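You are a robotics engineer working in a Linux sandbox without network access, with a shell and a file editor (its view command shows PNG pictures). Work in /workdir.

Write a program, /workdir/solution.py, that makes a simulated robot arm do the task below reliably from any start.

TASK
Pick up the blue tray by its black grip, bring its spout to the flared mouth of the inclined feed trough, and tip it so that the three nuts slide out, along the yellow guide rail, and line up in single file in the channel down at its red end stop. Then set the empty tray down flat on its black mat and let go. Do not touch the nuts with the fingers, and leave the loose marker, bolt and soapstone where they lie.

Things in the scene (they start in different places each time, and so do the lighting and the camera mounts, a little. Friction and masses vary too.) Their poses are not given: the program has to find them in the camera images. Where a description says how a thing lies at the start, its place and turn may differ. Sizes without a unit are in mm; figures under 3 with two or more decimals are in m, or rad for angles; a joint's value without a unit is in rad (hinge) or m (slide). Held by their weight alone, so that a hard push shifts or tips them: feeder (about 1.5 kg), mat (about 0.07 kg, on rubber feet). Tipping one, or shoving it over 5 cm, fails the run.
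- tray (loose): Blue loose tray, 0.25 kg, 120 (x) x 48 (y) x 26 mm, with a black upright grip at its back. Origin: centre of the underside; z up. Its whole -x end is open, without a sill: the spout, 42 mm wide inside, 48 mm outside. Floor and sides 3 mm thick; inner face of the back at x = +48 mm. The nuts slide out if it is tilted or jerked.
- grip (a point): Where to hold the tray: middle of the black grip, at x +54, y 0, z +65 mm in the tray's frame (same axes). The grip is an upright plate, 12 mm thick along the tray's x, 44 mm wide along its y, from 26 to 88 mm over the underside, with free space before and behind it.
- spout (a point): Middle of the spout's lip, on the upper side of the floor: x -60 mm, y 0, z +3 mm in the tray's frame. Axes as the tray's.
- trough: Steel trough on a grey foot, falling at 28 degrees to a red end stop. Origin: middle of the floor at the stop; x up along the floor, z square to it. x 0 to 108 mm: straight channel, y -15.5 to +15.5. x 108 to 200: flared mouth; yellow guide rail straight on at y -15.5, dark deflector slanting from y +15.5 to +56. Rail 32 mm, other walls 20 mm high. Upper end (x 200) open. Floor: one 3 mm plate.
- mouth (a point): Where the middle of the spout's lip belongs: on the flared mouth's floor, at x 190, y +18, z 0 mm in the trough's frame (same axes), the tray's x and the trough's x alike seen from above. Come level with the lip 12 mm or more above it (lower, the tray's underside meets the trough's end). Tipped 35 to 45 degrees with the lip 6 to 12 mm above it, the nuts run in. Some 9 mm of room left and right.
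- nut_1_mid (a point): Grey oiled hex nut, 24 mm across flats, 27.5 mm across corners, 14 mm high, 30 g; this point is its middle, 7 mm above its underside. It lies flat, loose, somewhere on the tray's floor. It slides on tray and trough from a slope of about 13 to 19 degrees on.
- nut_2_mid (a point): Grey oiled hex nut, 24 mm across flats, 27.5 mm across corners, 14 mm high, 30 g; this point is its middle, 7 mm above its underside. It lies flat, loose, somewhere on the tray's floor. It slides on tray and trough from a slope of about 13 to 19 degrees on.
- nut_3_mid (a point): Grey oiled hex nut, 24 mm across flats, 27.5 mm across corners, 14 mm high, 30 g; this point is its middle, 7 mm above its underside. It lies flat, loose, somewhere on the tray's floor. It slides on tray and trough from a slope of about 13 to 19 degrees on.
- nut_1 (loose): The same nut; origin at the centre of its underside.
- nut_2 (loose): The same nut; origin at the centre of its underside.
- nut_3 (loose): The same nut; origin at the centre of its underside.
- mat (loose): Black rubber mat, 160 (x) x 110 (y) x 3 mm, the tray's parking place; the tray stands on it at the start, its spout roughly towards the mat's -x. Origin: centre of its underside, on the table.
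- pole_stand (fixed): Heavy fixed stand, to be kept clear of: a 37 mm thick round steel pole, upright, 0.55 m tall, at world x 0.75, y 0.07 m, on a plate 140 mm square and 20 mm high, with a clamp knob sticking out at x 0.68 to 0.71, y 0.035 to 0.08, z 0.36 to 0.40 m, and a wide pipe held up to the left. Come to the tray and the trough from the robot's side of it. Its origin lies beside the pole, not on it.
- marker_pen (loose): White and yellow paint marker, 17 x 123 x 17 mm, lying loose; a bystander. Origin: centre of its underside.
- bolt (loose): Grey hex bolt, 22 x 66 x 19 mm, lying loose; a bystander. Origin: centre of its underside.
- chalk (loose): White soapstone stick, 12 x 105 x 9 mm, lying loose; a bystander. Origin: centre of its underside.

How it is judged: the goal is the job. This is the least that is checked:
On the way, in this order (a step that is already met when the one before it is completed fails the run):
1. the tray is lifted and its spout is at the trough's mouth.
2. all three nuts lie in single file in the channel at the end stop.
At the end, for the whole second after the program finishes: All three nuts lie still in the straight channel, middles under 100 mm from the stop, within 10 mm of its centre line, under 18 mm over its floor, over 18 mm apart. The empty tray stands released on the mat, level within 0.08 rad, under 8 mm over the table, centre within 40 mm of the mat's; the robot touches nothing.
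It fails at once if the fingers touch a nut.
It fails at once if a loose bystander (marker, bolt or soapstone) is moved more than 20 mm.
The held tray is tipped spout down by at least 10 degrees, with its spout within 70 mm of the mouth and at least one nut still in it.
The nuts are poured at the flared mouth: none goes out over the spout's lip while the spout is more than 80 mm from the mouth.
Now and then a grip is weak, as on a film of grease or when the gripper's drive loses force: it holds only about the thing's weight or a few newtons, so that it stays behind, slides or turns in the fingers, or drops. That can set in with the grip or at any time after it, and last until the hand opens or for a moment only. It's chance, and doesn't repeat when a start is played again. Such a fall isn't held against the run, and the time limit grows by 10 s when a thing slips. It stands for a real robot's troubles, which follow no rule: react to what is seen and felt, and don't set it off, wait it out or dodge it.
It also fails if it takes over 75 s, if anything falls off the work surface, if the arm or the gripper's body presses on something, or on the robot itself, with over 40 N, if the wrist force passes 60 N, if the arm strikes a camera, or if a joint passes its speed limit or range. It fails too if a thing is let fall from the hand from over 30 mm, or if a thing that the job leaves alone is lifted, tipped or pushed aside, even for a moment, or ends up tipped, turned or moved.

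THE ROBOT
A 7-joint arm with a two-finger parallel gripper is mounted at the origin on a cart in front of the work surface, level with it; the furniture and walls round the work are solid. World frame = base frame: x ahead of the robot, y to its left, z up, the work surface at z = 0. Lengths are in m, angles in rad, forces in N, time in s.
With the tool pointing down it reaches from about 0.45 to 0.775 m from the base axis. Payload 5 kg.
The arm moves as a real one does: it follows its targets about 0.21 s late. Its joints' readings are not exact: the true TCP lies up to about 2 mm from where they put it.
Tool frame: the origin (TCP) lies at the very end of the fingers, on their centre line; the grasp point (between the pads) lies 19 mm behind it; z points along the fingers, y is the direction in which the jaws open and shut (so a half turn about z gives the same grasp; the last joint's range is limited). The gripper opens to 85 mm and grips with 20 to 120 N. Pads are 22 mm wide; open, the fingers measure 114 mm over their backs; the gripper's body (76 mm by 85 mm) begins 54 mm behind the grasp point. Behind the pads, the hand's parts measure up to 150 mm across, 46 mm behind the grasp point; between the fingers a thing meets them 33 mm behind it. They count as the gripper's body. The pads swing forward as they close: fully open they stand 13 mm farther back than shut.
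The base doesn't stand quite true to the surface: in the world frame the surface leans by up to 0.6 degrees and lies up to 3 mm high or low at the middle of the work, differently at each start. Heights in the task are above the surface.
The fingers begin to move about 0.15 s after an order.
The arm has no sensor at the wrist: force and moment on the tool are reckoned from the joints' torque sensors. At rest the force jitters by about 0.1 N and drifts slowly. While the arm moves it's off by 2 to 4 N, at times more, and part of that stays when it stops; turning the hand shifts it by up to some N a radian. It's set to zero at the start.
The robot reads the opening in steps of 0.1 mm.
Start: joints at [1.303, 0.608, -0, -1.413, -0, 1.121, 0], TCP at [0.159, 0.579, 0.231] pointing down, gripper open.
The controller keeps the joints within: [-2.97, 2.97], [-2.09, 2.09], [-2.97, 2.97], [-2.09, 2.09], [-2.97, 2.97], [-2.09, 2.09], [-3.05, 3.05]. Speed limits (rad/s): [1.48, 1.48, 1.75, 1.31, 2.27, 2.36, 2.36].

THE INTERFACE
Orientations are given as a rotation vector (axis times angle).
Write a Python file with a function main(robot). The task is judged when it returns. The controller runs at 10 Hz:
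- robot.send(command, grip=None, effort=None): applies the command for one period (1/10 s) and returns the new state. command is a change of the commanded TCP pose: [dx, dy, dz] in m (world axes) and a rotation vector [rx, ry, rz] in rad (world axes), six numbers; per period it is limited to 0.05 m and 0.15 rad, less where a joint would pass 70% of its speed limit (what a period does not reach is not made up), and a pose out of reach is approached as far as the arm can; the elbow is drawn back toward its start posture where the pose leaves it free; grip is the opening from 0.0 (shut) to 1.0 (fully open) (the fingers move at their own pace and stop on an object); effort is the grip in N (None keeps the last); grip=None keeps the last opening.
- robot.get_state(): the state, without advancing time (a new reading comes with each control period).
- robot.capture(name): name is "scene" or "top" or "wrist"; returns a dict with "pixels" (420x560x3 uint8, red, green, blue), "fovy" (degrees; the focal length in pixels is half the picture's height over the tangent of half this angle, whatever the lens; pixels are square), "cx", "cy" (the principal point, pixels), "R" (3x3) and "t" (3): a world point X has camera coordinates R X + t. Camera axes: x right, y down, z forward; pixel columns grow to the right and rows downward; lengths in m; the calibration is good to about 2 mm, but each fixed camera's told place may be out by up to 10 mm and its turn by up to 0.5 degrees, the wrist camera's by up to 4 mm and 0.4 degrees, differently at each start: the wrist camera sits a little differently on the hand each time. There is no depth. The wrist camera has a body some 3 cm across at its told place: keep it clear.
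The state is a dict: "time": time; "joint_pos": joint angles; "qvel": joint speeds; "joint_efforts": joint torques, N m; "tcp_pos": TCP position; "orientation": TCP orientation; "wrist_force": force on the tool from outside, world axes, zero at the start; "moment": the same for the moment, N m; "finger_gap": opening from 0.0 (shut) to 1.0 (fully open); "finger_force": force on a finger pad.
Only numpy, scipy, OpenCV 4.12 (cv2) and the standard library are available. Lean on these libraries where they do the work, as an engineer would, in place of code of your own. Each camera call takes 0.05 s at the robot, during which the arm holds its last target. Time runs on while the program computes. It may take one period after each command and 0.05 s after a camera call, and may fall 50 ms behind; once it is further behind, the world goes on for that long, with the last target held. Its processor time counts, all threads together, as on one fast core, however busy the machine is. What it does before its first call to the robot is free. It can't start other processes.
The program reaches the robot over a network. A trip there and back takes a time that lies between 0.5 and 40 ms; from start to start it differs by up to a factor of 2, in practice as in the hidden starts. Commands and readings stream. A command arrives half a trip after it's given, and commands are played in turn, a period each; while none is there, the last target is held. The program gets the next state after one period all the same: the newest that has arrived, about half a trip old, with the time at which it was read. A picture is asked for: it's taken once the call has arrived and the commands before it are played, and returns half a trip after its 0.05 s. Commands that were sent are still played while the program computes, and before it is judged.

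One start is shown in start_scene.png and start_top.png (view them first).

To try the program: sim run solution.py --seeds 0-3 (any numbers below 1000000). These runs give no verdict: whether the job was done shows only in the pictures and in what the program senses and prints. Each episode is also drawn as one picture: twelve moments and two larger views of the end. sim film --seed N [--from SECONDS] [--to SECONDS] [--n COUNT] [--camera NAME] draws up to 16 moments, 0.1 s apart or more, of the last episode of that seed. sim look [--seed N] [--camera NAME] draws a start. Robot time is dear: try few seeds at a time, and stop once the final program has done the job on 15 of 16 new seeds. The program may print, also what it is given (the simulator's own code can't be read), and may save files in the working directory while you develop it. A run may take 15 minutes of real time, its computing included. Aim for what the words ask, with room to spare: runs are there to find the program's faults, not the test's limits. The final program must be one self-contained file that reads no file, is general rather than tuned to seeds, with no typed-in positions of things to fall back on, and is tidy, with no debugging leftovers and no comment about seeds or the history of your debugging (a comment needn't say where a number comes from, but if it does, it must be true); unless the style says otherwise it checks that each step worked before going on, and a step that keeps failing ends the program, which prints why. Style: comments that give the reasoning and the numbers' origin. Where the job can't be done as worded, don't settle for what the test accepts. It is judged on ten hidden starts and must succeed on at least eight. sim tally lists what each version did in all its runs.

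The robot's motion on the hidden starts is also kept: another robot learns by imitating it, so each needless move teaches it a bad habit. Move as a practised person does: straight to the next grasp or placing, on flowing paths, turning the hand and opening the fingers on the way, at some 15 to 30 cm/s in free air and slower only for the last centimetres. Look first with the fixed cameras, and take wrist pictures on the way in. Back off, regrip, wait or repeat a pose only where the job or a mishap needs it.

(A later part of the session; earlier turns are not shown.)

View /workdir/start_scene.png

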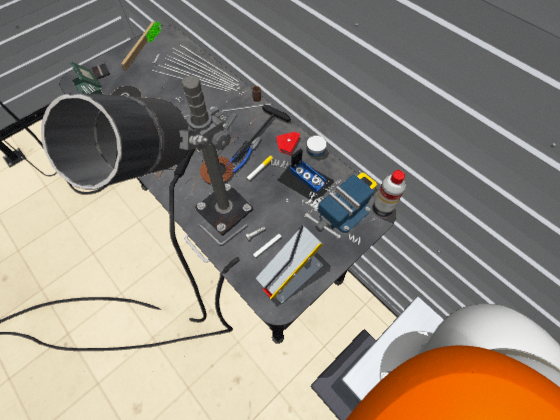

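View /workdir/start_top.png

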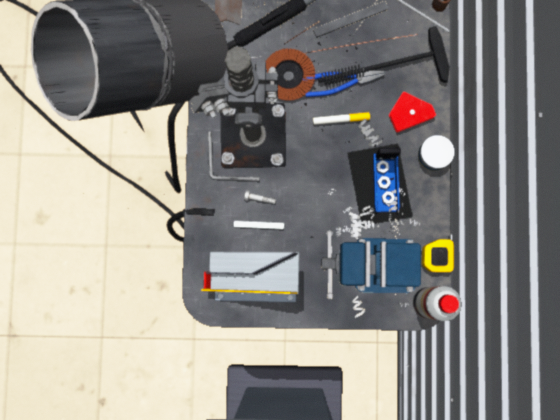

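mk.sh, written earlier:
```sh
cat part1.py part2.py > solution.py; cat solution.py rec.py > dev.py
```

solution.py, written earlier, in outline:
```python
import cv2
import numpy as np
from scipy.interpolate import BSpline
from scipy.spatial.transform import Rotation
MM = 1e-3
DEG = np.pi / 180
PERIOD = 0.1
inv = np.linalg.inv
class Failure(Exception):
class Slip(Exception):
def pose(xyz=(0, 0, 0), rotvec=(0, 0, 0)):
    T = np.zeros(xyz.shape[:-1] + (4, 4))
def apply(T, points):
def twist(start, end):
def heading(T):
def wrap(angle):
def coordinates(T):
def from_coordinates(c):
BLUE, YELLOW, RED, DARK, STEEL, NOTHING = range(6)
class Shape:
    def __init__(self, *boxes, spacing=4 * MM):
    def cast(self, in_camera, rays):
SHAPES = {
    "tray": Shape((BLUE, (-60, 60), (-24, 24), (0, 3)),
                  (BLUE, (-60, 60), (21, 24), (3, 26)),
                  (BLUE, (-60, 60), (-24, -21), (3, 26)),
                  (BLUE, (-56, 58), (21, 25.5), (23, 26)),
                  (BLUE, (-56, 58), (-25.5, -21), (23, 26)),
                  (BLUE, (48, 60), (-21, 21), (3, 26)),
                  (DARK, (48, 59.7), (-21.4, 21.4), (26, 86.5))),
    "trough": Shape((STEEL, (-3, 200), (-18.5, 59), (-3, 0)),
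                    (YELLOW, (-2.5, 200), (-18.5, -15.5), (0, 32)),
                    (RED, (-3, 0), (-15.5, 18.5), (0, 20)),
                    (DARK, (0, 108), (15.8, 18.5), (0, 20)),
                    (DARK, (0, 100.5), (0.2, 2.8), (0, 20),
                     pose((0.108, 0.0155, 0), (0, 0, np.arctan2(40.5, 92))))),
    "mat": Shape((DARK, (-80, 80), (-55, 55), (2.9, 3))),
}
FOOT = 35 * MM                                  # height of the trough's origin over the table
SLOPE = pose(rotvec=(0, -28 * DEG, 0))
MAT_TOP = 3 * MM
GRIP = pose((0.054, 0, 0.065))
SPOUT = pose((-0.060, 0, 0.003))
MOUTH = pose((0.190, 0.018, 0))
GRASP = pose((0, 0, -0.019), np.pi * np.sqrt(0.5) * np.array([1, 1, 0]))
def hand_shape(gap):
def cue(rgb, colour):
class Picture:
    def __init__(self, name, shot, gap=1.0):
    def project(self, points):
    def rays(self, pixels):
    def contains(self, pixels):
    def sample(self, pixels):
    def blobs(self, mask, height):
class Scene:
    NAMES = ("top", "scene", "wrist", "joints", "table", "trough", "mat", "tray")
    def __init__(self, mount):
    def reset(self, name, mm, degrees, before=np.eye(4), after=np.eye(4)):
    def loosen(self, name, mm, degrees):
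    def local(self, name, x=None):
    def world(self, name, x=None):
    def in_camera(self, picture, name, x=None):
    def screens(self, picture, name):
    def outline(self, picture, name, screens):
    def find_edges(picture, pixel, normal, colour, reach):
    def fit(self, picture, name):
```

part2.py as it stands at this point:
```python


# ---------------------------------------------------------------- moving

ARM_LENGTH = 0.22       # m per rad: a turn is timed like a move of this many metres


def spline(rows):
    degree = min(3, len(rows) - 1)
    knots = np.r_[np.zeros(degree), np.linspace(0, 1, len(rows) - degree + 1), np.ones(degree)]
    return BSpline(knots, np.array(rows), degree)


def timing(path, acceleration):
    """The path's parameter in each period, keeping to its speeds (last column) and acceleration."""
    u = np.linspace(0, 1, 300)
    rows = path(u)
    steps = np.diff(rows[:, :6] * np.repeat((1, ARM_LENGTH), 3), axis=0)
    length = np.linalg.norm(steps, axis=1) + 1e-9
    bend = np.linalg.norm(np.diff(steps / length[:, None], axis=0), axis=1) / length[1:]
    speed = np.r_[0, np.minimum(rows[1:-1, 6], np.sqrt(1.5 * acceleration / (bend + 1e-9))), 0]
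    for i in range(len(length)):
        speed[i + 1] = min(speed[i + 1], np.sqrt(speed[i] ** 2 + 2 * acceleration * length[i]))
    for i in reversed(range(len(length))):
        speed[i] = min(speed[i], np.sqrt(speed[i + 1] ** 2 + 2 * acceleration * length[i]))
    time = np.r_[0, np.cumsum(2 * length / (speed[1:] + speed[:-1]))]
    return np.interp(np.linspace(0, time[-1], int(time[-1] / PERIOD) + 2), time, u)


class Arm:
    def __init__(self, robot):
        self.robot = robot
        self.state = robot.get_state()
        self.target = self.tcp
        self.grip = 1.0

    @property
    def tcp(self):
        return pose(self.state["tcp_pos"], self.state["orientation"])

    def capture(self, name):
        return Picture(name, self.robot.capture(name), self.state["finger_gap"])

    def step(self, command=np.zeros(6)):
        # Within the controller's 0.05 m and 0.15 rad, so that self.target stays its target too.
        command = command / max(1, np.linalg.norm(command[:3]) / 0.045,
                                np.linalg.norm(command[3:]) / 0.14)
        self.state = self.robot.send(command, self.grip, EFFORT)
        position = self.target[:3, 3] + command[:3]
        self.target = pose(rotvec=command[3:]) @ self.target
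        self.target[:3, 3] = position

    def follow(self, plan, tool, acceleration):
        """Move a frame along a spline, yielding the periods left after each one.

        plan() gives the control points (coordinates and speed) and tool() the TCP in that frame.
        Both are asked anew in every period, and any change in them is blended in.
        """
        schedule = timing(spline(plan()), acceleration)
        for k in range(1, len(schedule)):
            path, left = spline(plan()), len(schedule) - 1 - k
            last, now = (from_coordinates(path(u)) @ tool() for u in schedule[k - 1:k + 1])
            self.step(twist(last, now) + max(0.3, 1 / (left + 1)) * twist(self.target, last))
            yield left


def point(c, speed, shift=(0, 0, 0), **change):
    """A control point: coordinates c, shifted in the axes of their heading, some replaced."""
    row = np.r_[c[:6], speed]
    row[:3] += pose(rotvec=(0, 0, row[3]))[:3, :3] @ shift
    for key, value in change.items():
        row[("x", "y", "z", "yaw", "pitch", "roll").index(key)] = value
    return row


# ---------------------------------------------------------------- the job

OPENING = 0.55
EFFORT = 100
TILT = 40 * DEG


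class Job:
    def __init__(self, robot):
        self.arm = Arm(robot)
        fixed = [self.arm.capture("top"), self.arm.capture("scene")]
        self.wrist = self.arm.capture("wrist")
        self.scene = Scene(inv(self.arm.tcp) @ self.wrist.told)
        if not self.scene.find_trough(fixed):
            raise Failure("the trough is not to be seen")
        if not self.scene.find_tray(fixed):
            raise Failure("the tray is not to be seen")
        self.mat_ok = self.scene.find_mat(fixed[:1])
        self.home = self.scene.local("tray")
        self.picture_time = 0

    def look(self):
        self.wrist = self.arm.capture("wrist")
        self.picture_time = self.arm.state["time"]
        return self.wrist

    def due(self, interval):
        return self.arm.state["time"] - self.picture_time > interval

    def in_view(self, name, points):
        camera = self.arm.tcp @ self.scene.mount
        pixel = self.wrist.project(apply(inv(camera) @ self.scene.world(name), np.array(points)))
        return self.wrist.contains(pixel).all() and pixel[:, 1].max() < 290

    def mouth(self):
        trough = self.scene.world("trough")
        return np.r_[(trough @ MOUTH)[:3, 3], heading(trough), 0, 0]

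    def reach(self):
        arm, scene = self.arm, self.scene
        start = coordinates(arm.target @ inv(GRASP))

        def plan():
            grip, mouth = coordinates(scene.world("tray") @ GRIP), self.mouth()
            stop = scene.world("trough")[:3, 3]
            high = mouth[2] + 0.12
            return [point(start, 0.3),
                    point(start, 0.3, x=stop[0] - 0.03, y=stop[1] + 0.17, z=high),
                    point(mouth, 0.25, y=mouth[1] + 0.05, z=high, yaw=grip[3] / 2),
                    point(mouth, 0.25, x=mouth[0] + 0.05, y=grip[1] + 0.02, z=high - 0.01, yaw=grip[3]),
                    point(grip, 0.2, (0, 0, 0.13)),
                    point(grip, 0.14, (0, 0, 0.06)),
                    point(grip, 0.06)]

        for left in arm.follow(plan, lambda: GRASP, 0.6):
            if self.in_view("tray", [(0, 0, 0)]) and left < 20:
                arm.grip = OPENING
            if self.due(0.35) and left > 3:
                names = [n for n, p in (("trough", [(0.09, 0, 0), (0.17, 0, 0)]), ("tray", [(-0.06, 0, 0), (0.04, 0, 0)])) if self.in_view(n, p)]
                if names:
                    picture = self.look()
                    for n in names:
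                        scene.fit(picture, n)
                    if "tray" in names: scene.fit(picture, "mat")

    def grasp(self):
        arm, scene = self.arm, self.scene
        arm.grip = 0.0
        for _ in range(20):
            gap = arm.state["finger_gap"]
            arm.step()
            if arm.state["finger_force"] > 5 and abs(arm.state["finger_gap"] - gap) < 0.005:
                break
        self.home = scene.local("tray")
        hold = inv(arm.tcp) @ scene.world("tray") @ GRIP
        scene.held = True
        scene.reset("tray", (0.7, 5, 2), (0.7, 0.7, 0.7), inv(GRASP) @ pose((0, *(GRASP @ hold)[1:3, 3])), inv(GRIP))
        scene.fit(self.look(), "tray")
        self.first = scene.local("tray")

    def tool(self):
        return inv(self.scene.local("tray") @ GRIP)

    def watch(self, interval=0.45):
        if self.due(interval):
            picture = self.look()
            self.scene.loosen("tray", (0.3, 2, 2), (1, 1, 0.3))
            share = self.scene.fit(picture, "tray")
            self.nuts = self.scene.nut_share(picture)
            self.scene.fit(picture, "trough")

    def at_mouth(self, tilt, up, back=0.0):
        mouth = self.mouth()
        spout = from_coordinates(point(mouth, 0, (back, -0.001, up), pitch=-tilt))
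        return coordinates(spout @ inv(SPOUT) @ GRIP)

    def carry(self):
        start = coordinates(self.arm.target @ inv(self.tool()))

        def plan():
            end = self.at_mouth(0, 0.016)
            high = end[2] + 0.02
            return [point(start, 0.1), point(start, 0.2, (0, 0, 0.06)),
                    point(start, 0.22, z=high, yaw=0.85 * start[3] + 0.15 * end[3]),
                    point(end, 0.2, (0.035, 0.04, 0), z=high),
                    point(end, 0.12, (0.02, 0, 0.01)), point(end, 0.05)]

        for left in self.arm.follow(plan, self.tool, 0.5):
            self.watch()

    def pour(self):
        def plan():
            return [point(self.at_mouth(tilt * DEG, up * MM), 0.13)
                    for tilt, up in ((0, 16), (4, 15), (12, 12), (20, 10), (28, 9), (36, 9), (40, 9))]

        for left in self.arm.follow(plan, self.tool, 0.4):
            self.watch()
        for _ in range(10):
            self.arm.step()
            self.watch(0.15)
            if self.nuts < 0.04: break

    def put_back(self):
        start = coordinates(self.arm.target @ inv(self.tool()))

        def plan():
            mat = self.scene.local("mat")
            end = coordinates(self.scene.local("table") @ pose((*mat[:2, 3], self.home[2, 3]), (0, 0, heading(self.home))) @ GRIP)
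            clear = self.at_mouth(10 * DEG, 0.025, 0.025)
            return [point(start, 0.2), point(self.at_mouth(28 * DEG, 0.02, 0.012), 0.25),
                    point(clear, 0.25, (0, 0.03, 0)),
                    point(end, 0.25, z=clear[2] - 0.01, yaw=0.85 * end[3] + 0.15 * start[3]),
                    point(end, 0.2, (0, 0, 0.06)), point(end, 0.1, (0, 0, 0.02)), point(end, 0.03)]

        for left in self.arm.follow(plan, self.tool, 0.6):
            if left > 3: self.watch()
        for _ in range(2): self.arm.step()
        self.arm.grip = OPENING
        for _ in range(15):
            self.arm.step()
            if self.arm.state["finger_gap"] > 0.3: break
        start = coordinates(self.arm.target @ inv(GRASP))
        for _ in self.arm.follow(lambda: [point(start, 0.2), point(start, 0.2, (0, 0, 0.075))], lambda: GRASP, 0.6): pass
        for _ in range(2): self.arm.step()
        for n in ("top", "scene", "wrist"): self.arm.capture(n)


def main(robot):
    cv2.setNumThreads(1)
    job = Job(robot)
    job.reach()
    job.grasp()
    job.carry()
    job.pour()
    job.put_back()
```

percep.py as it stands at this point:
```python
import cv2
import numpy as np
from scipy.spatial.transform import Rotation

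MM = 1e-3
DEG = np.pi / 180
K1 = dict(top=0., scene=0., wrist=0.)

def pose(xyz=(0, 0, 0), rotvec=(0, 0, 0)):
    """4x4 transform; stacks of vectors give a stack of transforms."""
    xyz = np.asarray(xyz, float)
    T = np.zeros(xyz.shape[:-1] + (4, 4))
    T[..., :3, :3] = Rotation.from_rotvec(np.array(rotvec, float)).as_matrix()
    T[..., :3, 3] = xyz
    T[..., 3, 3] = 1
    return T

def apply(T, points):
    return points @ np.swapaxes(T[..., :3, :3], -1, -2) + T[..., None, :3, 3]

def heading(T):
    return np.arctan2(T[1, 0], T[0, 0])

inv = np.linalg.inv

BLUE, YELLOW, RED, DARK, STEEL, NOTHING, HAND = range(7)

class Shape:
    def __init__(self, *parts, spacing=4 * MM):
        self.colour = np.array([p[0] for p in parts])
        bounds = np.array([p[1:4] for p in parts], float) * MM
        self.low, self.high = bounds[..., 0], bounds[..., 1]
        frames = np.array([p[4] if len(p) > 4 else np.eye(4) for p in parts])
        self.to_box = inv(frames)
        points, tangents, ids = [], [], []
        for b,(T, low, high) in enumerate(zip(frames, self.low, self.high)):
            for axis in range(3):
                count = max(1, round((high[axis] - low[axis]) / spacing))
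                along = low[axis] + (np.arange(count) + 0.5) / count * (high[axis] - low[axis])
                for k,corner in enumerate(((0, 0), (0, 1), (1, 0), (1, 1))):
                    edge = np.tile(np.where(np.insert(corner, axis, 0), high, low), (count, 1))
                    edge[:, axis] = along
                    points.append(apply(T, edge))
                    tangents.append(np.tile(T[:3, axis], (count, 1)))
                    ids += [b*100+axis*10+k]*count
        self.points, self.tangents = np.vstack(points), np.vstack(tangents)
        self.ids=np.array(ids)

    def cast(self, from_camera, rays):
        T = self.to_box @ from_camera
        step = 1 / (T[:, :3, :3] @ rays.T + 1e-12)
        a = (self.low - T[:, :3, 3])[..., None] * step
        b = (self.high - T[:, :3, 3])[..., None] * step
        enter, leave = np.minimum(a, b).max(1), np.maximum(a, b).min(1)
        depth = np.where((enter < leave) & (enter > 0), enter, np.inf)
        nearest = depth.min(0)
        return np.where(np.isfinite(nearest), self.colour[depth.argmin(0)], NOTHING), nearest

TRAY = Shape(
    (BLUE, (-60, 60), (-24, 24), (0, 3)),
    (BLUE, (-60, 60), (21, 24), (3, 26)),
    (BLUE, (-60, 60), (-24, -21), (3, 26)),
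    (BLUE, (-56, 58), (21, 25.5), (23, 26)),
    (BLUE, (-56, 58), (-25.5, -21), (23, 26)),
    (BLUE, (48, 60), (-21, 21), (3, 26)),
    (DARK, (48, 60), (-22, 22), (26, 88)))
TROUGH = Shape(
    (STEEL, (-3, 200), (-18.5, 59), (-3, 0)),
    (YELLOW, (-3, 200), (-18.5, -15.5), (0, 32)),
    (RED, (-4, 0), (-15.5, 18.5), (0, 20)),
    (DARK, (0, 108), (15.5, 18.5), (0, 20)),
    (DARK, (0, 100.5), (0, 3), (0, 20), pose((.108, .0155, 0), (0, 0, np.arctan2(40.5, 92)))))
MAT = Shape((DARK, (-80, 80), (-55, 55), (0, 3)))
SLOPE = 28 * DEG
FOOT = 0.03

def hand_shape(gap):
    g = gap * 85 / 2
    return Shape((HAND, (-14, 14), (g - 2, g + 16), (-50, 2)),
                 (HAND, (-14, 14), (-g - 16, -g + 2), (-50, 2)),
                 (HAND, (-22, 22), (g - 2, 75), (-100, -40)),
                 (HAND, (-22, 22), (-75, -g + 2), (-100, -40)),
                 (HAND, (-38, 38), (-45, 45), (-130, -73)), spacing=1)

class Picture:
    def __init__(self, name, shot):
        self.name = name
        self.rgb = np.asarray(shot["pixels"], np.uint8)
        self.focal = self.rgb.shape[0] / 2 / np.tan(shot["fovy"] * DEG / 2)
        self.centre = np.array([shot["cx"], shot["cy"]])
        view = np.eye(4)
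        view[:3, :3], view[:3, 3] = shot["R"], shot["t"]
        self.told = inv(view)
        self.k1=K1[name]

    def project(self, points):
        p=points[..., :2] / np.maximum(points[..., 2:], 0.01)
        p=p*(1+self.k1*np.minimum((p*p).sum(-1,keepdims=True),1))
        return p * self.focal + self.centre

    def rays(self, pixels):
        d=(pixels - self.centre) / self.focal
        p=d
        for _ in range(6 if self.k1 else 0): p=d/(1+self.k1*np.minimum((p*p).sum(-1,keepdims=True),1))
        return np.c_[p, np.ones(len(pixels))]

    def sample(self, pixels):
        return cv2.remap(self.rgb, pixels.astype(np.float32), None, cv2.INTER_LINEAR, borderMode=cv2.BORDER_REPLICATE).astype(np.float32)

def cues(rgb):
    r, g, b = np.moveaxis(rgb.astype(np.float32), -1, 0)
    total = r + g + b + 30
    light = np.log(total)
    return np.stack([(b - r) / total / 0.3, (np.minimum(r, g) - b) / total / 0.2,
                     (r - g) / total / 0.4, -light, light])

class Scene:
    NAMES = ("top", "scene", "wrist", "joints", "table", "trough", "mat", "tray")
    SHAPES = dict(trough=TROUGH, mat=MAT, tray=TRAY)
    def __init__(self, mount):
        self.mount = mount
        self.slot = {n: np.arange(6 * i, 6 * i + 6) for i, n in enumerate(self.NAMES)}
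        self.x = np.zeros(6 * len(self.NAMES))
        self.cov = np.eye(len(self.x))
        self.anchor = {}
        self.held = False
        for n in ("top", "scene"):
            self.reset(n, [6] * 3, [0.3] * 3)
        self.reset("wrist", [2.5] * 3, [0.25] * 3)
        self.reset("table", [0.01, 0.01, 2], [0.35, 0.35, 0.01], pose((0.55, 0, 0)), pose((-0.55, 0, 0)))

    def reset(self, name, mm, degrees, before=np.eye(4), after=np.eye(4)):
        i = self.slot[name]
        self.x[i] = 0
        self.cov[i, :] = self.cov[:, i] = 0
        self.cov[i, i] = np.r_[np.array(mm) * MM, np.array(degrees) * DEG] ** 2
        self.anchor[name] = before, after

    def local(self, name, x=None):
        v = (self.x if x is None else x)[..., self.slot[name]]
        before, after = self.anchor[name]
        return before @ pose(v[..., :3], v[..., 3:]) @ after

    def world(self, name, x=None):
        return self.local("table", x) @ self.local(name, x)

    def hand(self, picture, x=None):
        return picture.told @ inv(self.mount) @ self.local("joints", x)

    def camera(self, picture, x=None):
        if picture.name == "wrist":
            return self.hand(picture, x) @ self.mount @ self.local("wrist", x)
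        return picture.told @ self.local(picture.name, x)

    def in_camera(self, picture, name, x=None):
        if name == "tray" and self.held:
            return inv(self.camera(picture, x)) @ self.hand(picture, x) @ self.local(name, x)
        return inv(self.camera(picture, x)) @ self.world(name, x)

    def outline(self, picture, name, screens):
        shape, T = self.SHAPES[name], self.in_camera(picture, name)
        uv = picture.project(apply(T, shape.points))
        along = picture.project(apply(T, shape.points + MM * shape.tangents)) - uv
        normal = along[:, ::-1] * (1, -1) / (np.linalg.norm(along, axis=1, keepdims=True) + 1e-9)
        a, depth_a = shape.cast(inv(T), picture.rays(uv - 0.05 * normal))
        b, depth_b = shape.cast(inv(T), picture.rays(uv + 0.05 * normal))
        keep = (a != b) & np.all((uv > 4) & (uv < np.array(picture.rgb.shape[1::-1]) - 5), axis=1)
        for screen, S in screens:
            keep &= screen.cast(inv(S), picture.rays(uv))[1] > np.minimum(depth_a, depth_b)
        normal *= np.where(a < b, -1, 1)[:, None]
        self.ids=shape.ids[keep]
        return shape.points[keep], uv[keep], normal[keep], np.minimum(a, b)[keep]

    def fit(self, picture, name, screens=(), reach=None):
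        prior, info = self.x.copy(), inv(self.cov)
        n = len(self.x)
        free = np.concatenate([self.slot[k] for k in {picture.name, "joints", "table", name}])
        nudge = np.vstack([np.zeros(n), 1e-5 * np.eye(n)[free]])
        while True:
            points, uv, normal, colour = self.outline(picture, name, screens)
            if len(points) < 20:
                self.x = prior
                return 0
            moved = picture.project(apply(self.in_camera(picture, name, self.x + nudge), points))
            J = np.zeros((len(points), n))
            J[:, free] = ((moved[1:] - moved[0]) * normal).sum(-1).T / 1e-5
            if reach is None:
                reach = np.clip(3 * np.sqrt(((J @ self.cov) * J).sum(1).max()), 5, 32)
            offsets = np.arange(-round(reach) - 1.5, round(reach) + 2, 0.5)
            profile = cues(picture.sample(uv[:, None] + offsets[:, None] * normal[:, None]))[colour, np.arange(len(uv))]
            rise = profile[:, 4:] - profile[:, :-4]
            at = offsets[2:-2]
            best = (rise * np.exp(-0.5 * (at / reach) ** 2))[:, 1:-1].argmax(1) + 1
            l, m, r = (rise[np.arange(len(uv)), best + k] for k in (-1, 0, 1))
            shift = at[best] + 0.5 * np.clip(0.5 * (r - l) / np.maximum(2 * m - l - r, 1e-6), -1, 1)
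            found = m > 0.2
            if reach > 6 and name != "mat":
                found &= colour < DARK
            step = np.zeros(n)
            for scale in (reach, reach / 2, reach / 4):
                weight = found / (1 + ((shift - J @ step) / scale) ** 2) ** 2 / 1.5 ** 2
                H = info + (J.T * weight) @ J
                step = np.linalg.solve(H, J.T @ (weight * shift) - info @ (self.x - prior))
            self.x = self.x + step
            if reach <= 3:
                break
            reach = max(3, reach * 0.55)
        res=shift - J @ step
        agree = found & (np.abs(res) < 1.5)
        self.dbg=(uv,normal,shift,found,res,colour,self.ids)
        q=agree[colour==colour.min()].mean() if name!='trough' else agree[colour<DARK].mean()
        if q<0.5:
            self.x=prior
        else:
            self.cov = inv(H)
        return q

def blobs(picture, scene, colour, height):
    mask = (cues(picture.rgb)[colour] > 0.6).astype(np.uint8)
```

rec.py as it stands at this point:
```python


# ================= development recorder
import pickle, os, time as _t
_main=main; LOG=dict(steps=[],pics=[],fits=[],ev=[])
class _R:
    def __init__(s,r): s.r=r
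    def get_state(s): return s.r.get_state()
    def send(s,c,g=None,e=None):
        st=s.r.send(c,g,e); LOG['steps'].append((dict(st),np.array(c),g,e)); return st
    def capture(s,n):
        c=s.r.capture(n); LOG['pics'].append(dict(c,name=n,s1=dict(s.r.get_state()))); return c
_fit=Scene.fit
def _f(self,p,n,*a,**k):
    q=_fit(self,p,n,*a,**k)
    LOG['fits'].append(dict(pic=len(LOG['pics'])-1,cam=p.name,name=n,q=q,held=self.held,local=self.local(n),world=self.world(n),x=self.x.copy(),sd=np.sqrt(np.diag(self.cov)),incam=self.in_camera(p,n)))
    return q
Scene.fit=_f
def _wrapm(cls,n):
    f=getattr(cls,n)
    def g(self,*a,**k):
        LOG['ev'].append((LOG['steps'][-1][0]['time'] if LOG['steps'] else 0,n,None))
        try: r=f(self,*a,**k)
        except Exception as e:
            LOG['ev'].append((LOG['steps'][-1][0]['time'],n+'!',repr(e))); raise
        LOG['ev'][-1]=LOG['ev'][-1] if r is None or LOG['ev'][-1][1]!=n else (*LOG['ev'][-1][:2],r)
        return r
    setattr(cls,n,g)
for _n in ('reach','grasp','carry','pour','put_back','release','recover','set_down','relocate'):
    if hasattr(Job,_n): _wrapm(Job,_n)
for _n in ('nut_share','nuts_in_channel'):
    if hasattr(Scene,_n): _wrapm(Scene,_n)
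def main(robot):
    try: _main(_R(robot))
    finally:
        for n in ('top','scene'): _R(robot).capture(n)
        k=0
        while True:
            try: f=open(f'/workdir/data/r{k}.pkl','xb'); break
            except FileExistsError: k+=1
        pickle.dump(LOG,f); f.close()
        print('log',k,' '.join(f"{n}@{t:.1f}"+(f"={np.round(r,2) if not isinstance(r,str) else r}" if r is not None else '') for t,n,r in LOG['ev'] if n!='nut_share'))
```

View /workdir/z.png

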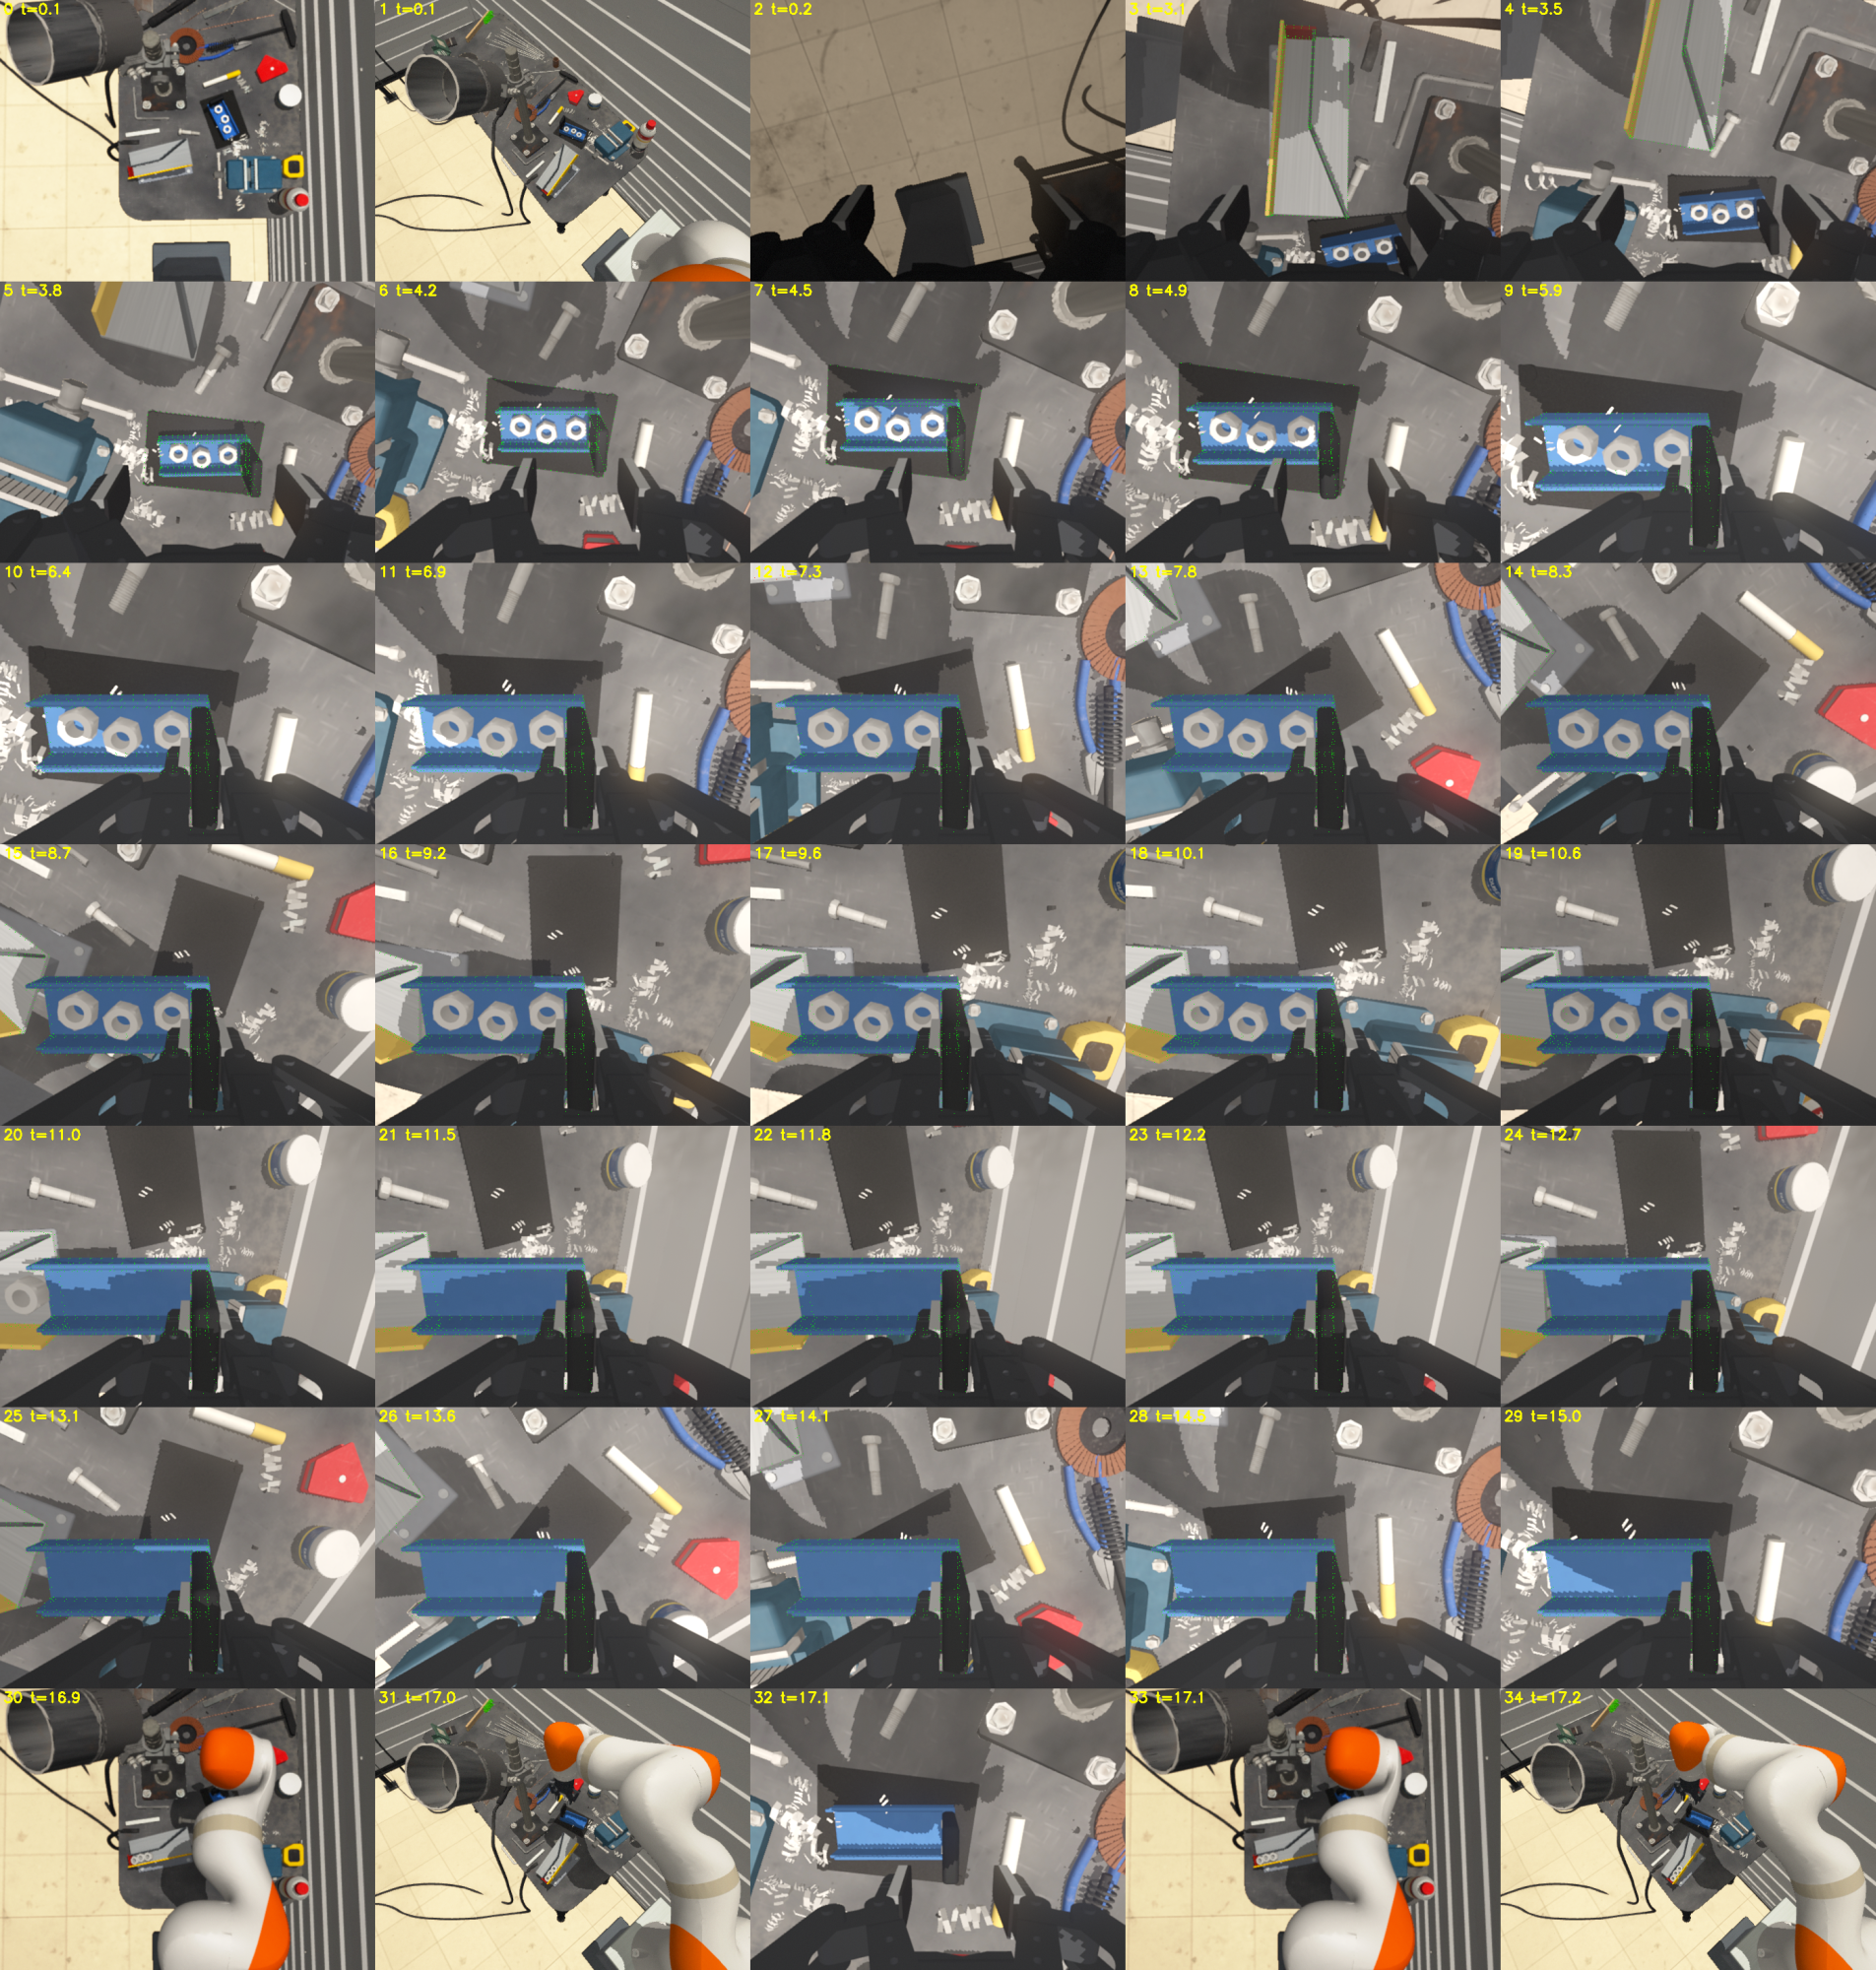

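```bash
cd /workdir; python3 - <<'E'
s=open('part2.py').read()
s=s.replace('''            self.scene.fit(picture, "trough")

    def at''','''            return picture

    def at''').replace('''0.5):
            self.watch()''','''0.5):
            picture = self.watch()
            if picture and left > 4: self.scene.fit(picture, "trough")''')
open('part2.py','w').write(s)
E
sh mk.sh; sim run dev.py --seeds 2-9 | grep -v drawn
cat > summ.py <<'E'
import pickle,sys,cv2,numpy as np
from solution import *
np.set_printoptions(precision=1,suppress=True,linewidth=220)
ims=[]
def boxd(p,lo,hi): return np.linalg.norm(np.maximum(0,np.maximum(np.array(lo)-p,p-np.array(hi))),axis=-1)
for k in range(int(sys.argv[1]),int(sys.argv[2])+1):
    L=pickle.load(open(f'data/r{k}.pkl','rb'))
    H=[f for f in L['fits'] if f['held'] and f['name']=='tray']
    C=np.array([coordinates(GRASP@f['local']@GRIP) for f in H]);C[:,:3]*=1e3;C[:,3:]/=DEG
    tr=[f for f in L['fits'] if f['name']=='trough' and f['q']>.5][-1]
    ty=[f for f in L['fits'] if f['name']=='tray' and not f['held'] and f['cam']=='wrist'][0]
    T=np.array([pose(s['tcp_pos'],s['orientation']) for s,*_ in L['steps']])
    ax=apply(T,np.array([[0,0,-z] for z in (.2,.25,.3)]));knob=boxd(ax,(.68,.035,.36),(.71,.08,.4)).min()
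    cam=boxd(apply(T,np.array([[.066,-.01,-.143]])),(.68,.035,.36),(.71,.08,.4)).min()
    F=np.array([s['finger_force'] for s,c,g,e in L['steps'] if g==0 and s['finger_gap']<.14])
    q=np.array([s['joint_pos'] for s,*_ in L['steps']])
    print(k,'minq %.2f'%min(f['q'] for f in H),'inhand0',C[0],'dmax',np.abs(C-C[0]).max(0),'foot %.1f'%(tr['local'][2,3]*1e3),'mouth',(tr['world']@MOUTH)[:3,3]*1e3,'grip',(ty['world']@GRIP)[:2,3]*1e3,'knob %.0f %.0f'%(knob*1e3,cam*1e3),'Fmin %.0f'%F[1:].min(),'q4 %.2f q7 %.2f'%(q[:,3].min(),q[:,6].min()))
    c=L['pics'][-2];p=Picture('top',c);u=p.project(apply(inv(p.told)@tr['world'],np.array([[.08,0,0]])))[0].astype(int)
    a=cv2.resize(c['pixels'][u[1]-40:u[1]+40,u[0]-60:u[0]+60,::-1],(360,240),interpolation=cv2.INTER_CUBIC)
    w=[c for c in L['pics'] if c['name']=='wrist'][-1]
    b=cv2.resize(L['pics'][-1]['pixels'][130:330,200:400,::-1],(240,240),interpolation=cv2.INTER_CUBIC)
    ims.append(cv2.putText(np.hstack([a,b]),str(k),(5,25),0,.9,(0,0,255),2))
while len(ims)%3: ims.append(ims[0]*0)
cv2.imwrite('z.png',np.vstack([np.hstack(ims[i:i+3]) for i in range(0,len(ims),3)]))
E
python3 summ.py 0 9
```

View /workdir/z.png

```text
seed 2: ran (18.3 s, 0.12 s of it while the program computed)
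  peaks (forces smoothed over 0.04 s; joint_speed as a share of its limit): {'wrist_N': 15.45, 'joint_speed': 0.55}
  printed:
    log 5 reach@0.0 grasp@5.7 carry@6.3 pour@9.7 put_back@11.7
seed 3: ran (18.84 s, 0.12 s of it while the program computed)
  peaks (forces smoothed over 0.04 s; joint_speed as a share of its limit): {'wrist_N': 33.54, 'joint_speed': 0.56}
  printed:
    log 2 reach@0.0 grasp@5.6 carry@6.2 pour@9.9 put_back@12.0
seed 4: ran (18.77 s, 0.06 s of it while the program computed)
  peaks (forces smoothed over 0.04 s; joint_speed as a share of its limit): {'wrist_N': 15.73, 'joint_speed': 0.57}
  printed:
    log 4 reach@0.0 grasp@5.5 carry@6.1 pour@9.9 put_back@12.0
seed 5: ran (20.47 s, 0.07 s of it while the program computed)
  peaks (forces smoothed over 0.04 s; joint_speed as a share of its limit): {'wrist_N': 27.31, 'joint_speed': 0.6}
  printed:
    log 3 reach@0.0 grasp@5.7 carry@6.3 pour@10.9 put_back@13.0
seed 6: ran (19.12 s, 0.12 s of it while the program computed)
  peaks (forces smoothed over 0.04 s; joint_speed as a share of its limit): {'wrist_N': 10.23, 'joint_speed': 0.58}
  printed:
    log 6 reach@0.0 grasp@5.7 carry@6.3 pour@10.1 put_back@12.2
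seed 7: ran (19.25 s, 0.07 s of it while the program computed)
  peaks (forces smoothed over 0.04 s; joint_speed as a share of its limit): {'wrist_N': 17.68, 'joint_speed': 0.56}
  printed:
    log 7 reach@0.0 grasp@5.5 carry@6.1 pour@10.2 put_back@12.3
seed 8: ran (17.39 s, 0.07 s of it while the program computed)
  peaks (forces smoothed over 0.04 s; joint_speed as a share of its limit): {'wrist_N': 28.49, 'joint_speed': 0.61}
  printed:
    log 8 reach@0.0 grasp@5.4 carry@6.0 pour@9.0 put_back@11.1
seed 9: ran (17.83 s, 0.07 s of it while the program computed)
  peaks (forces smoothed over 0.04 s; joint_speed as a share of its limit): {'wrist_N': 11.46, 'joint_speed': 0.59}
  printed:
    log 9 reach@0.0 grasp@5.3 carry@5.9 pour@9.3 put_back@11.3
8 run
0 minq 0.70 inhand0 [-0.1  0.3  0.1  0.   0.1 -0.1] dmax [0.8 1.5 2.2 0.6 0.6 0.8] foot 32.3 mouth [538.3   1.5 120.1] grip [693.7 -87.5] knob 113 75 Fmin 97 q4 -1.71 q7 -2.15
1 minq 0.79 inhand0 [ 0.   0.4  0.2  0.2  0.1 -0.1] dmax [0.9 1.7 8.3 0.5 1.  1.5] foot 34.4 mouth [451.1 -31.  125.2] grip [ 693.8 -130.7] knob 165 111 Fmin 97 q4 -1.93 q7 -1.85
2 minq 0.77 inhand0 [ 0.   0.7  0.2  0.3  0.3 -0. ] dmax [0.9 1.2 1.4 0.6 0.7 1.3] foot 32.7 mouth [514.  -34.4 124.1] grip [ 697.5 -175.5] knob 159 106 Fmin 97 q4 -1.73 q7 -1.89
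3 minq 0.79 inhand0 [ 0.1  0.6  0.5 -0.   0.1 -0.1] dmax [0.4 3.4 3.7 0.6 0.4 0.4] foot 34.0 mouth [441.2  10.3 122.5] grip [ 695.  -122.4] knob 157 110 Fmin 97 q4 -1.94 q7 -2.53
4 minq 0.79 inhand0 [-0.2  0.6  0.4  0.2  0.2  0. ] dmax [0.2 2.2 2.8 0.7 0.6 0.6] foot 33.7 mouth [512.9 -39.8 123.1] grip [ 707.3 -149.4] knob 164 108 Fmin 97 q4 -1.74 q7 -1.93
5 minq 0.81 inhand0 [ 0.1  0.1 -0.2  0.1  0.8 -0.5] dmax [1.2 2.4 2.1 0.6 1.  1.7] foot 33.8 mouth [433.3   6.7 124.6] grip [ 669.1 -179.9] knob 208 154 Fmin 97 q4 -1.95 q7 -1.43
6 minq 0.77 inhand0 [ 0.   1.   0.2  0.3  0.3 -0.1] dmax [0.4 0.6 1.8 0.4 0.6 0.5] foot 35.4 mouth [493.2 -50.6 127.6] grip [ 709.2 -181.3] knob 184 133 Fmin 97 q4 -1.82 q7 -2.07
7 minq 0.73 inhand0 [-0.1  0.9  0.3  0.2  0.3  0. ] dmax [0.6 1.8 3.1 0.7 0.7 0.9] foot 33.6 mouth [528.  -25.  124.9] grip [ 707.1 -134.8] knob 143 91 Fmin 97 q4 -1.69 q7 -2.24
8 minq 0.73 inhand0 [-0.1 -0.1  0.5  0.3  0.  -0. ] dmax [0.2 0.8 3.8 0.4 0.4 0.6] foot 34.5 mouth [509.9 -52.  123.4] grip [ 697.3 -129.2] knob 160 97 Fmin 97 q4 -1.81 q7 -1.48
9 minq 0.81 inhand0 [ 0.  -0.1  0.1  0.2  0.2 -0. ] dmax [0.8 2.7 2.1 0.3 0.7 0.9] foot 33.5 mouth [558.8  -1.9 123.1] grip [ 703.4 -116.9] knob 107 59 Fmin 97 q4 -1.63 q7 -1.82
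```

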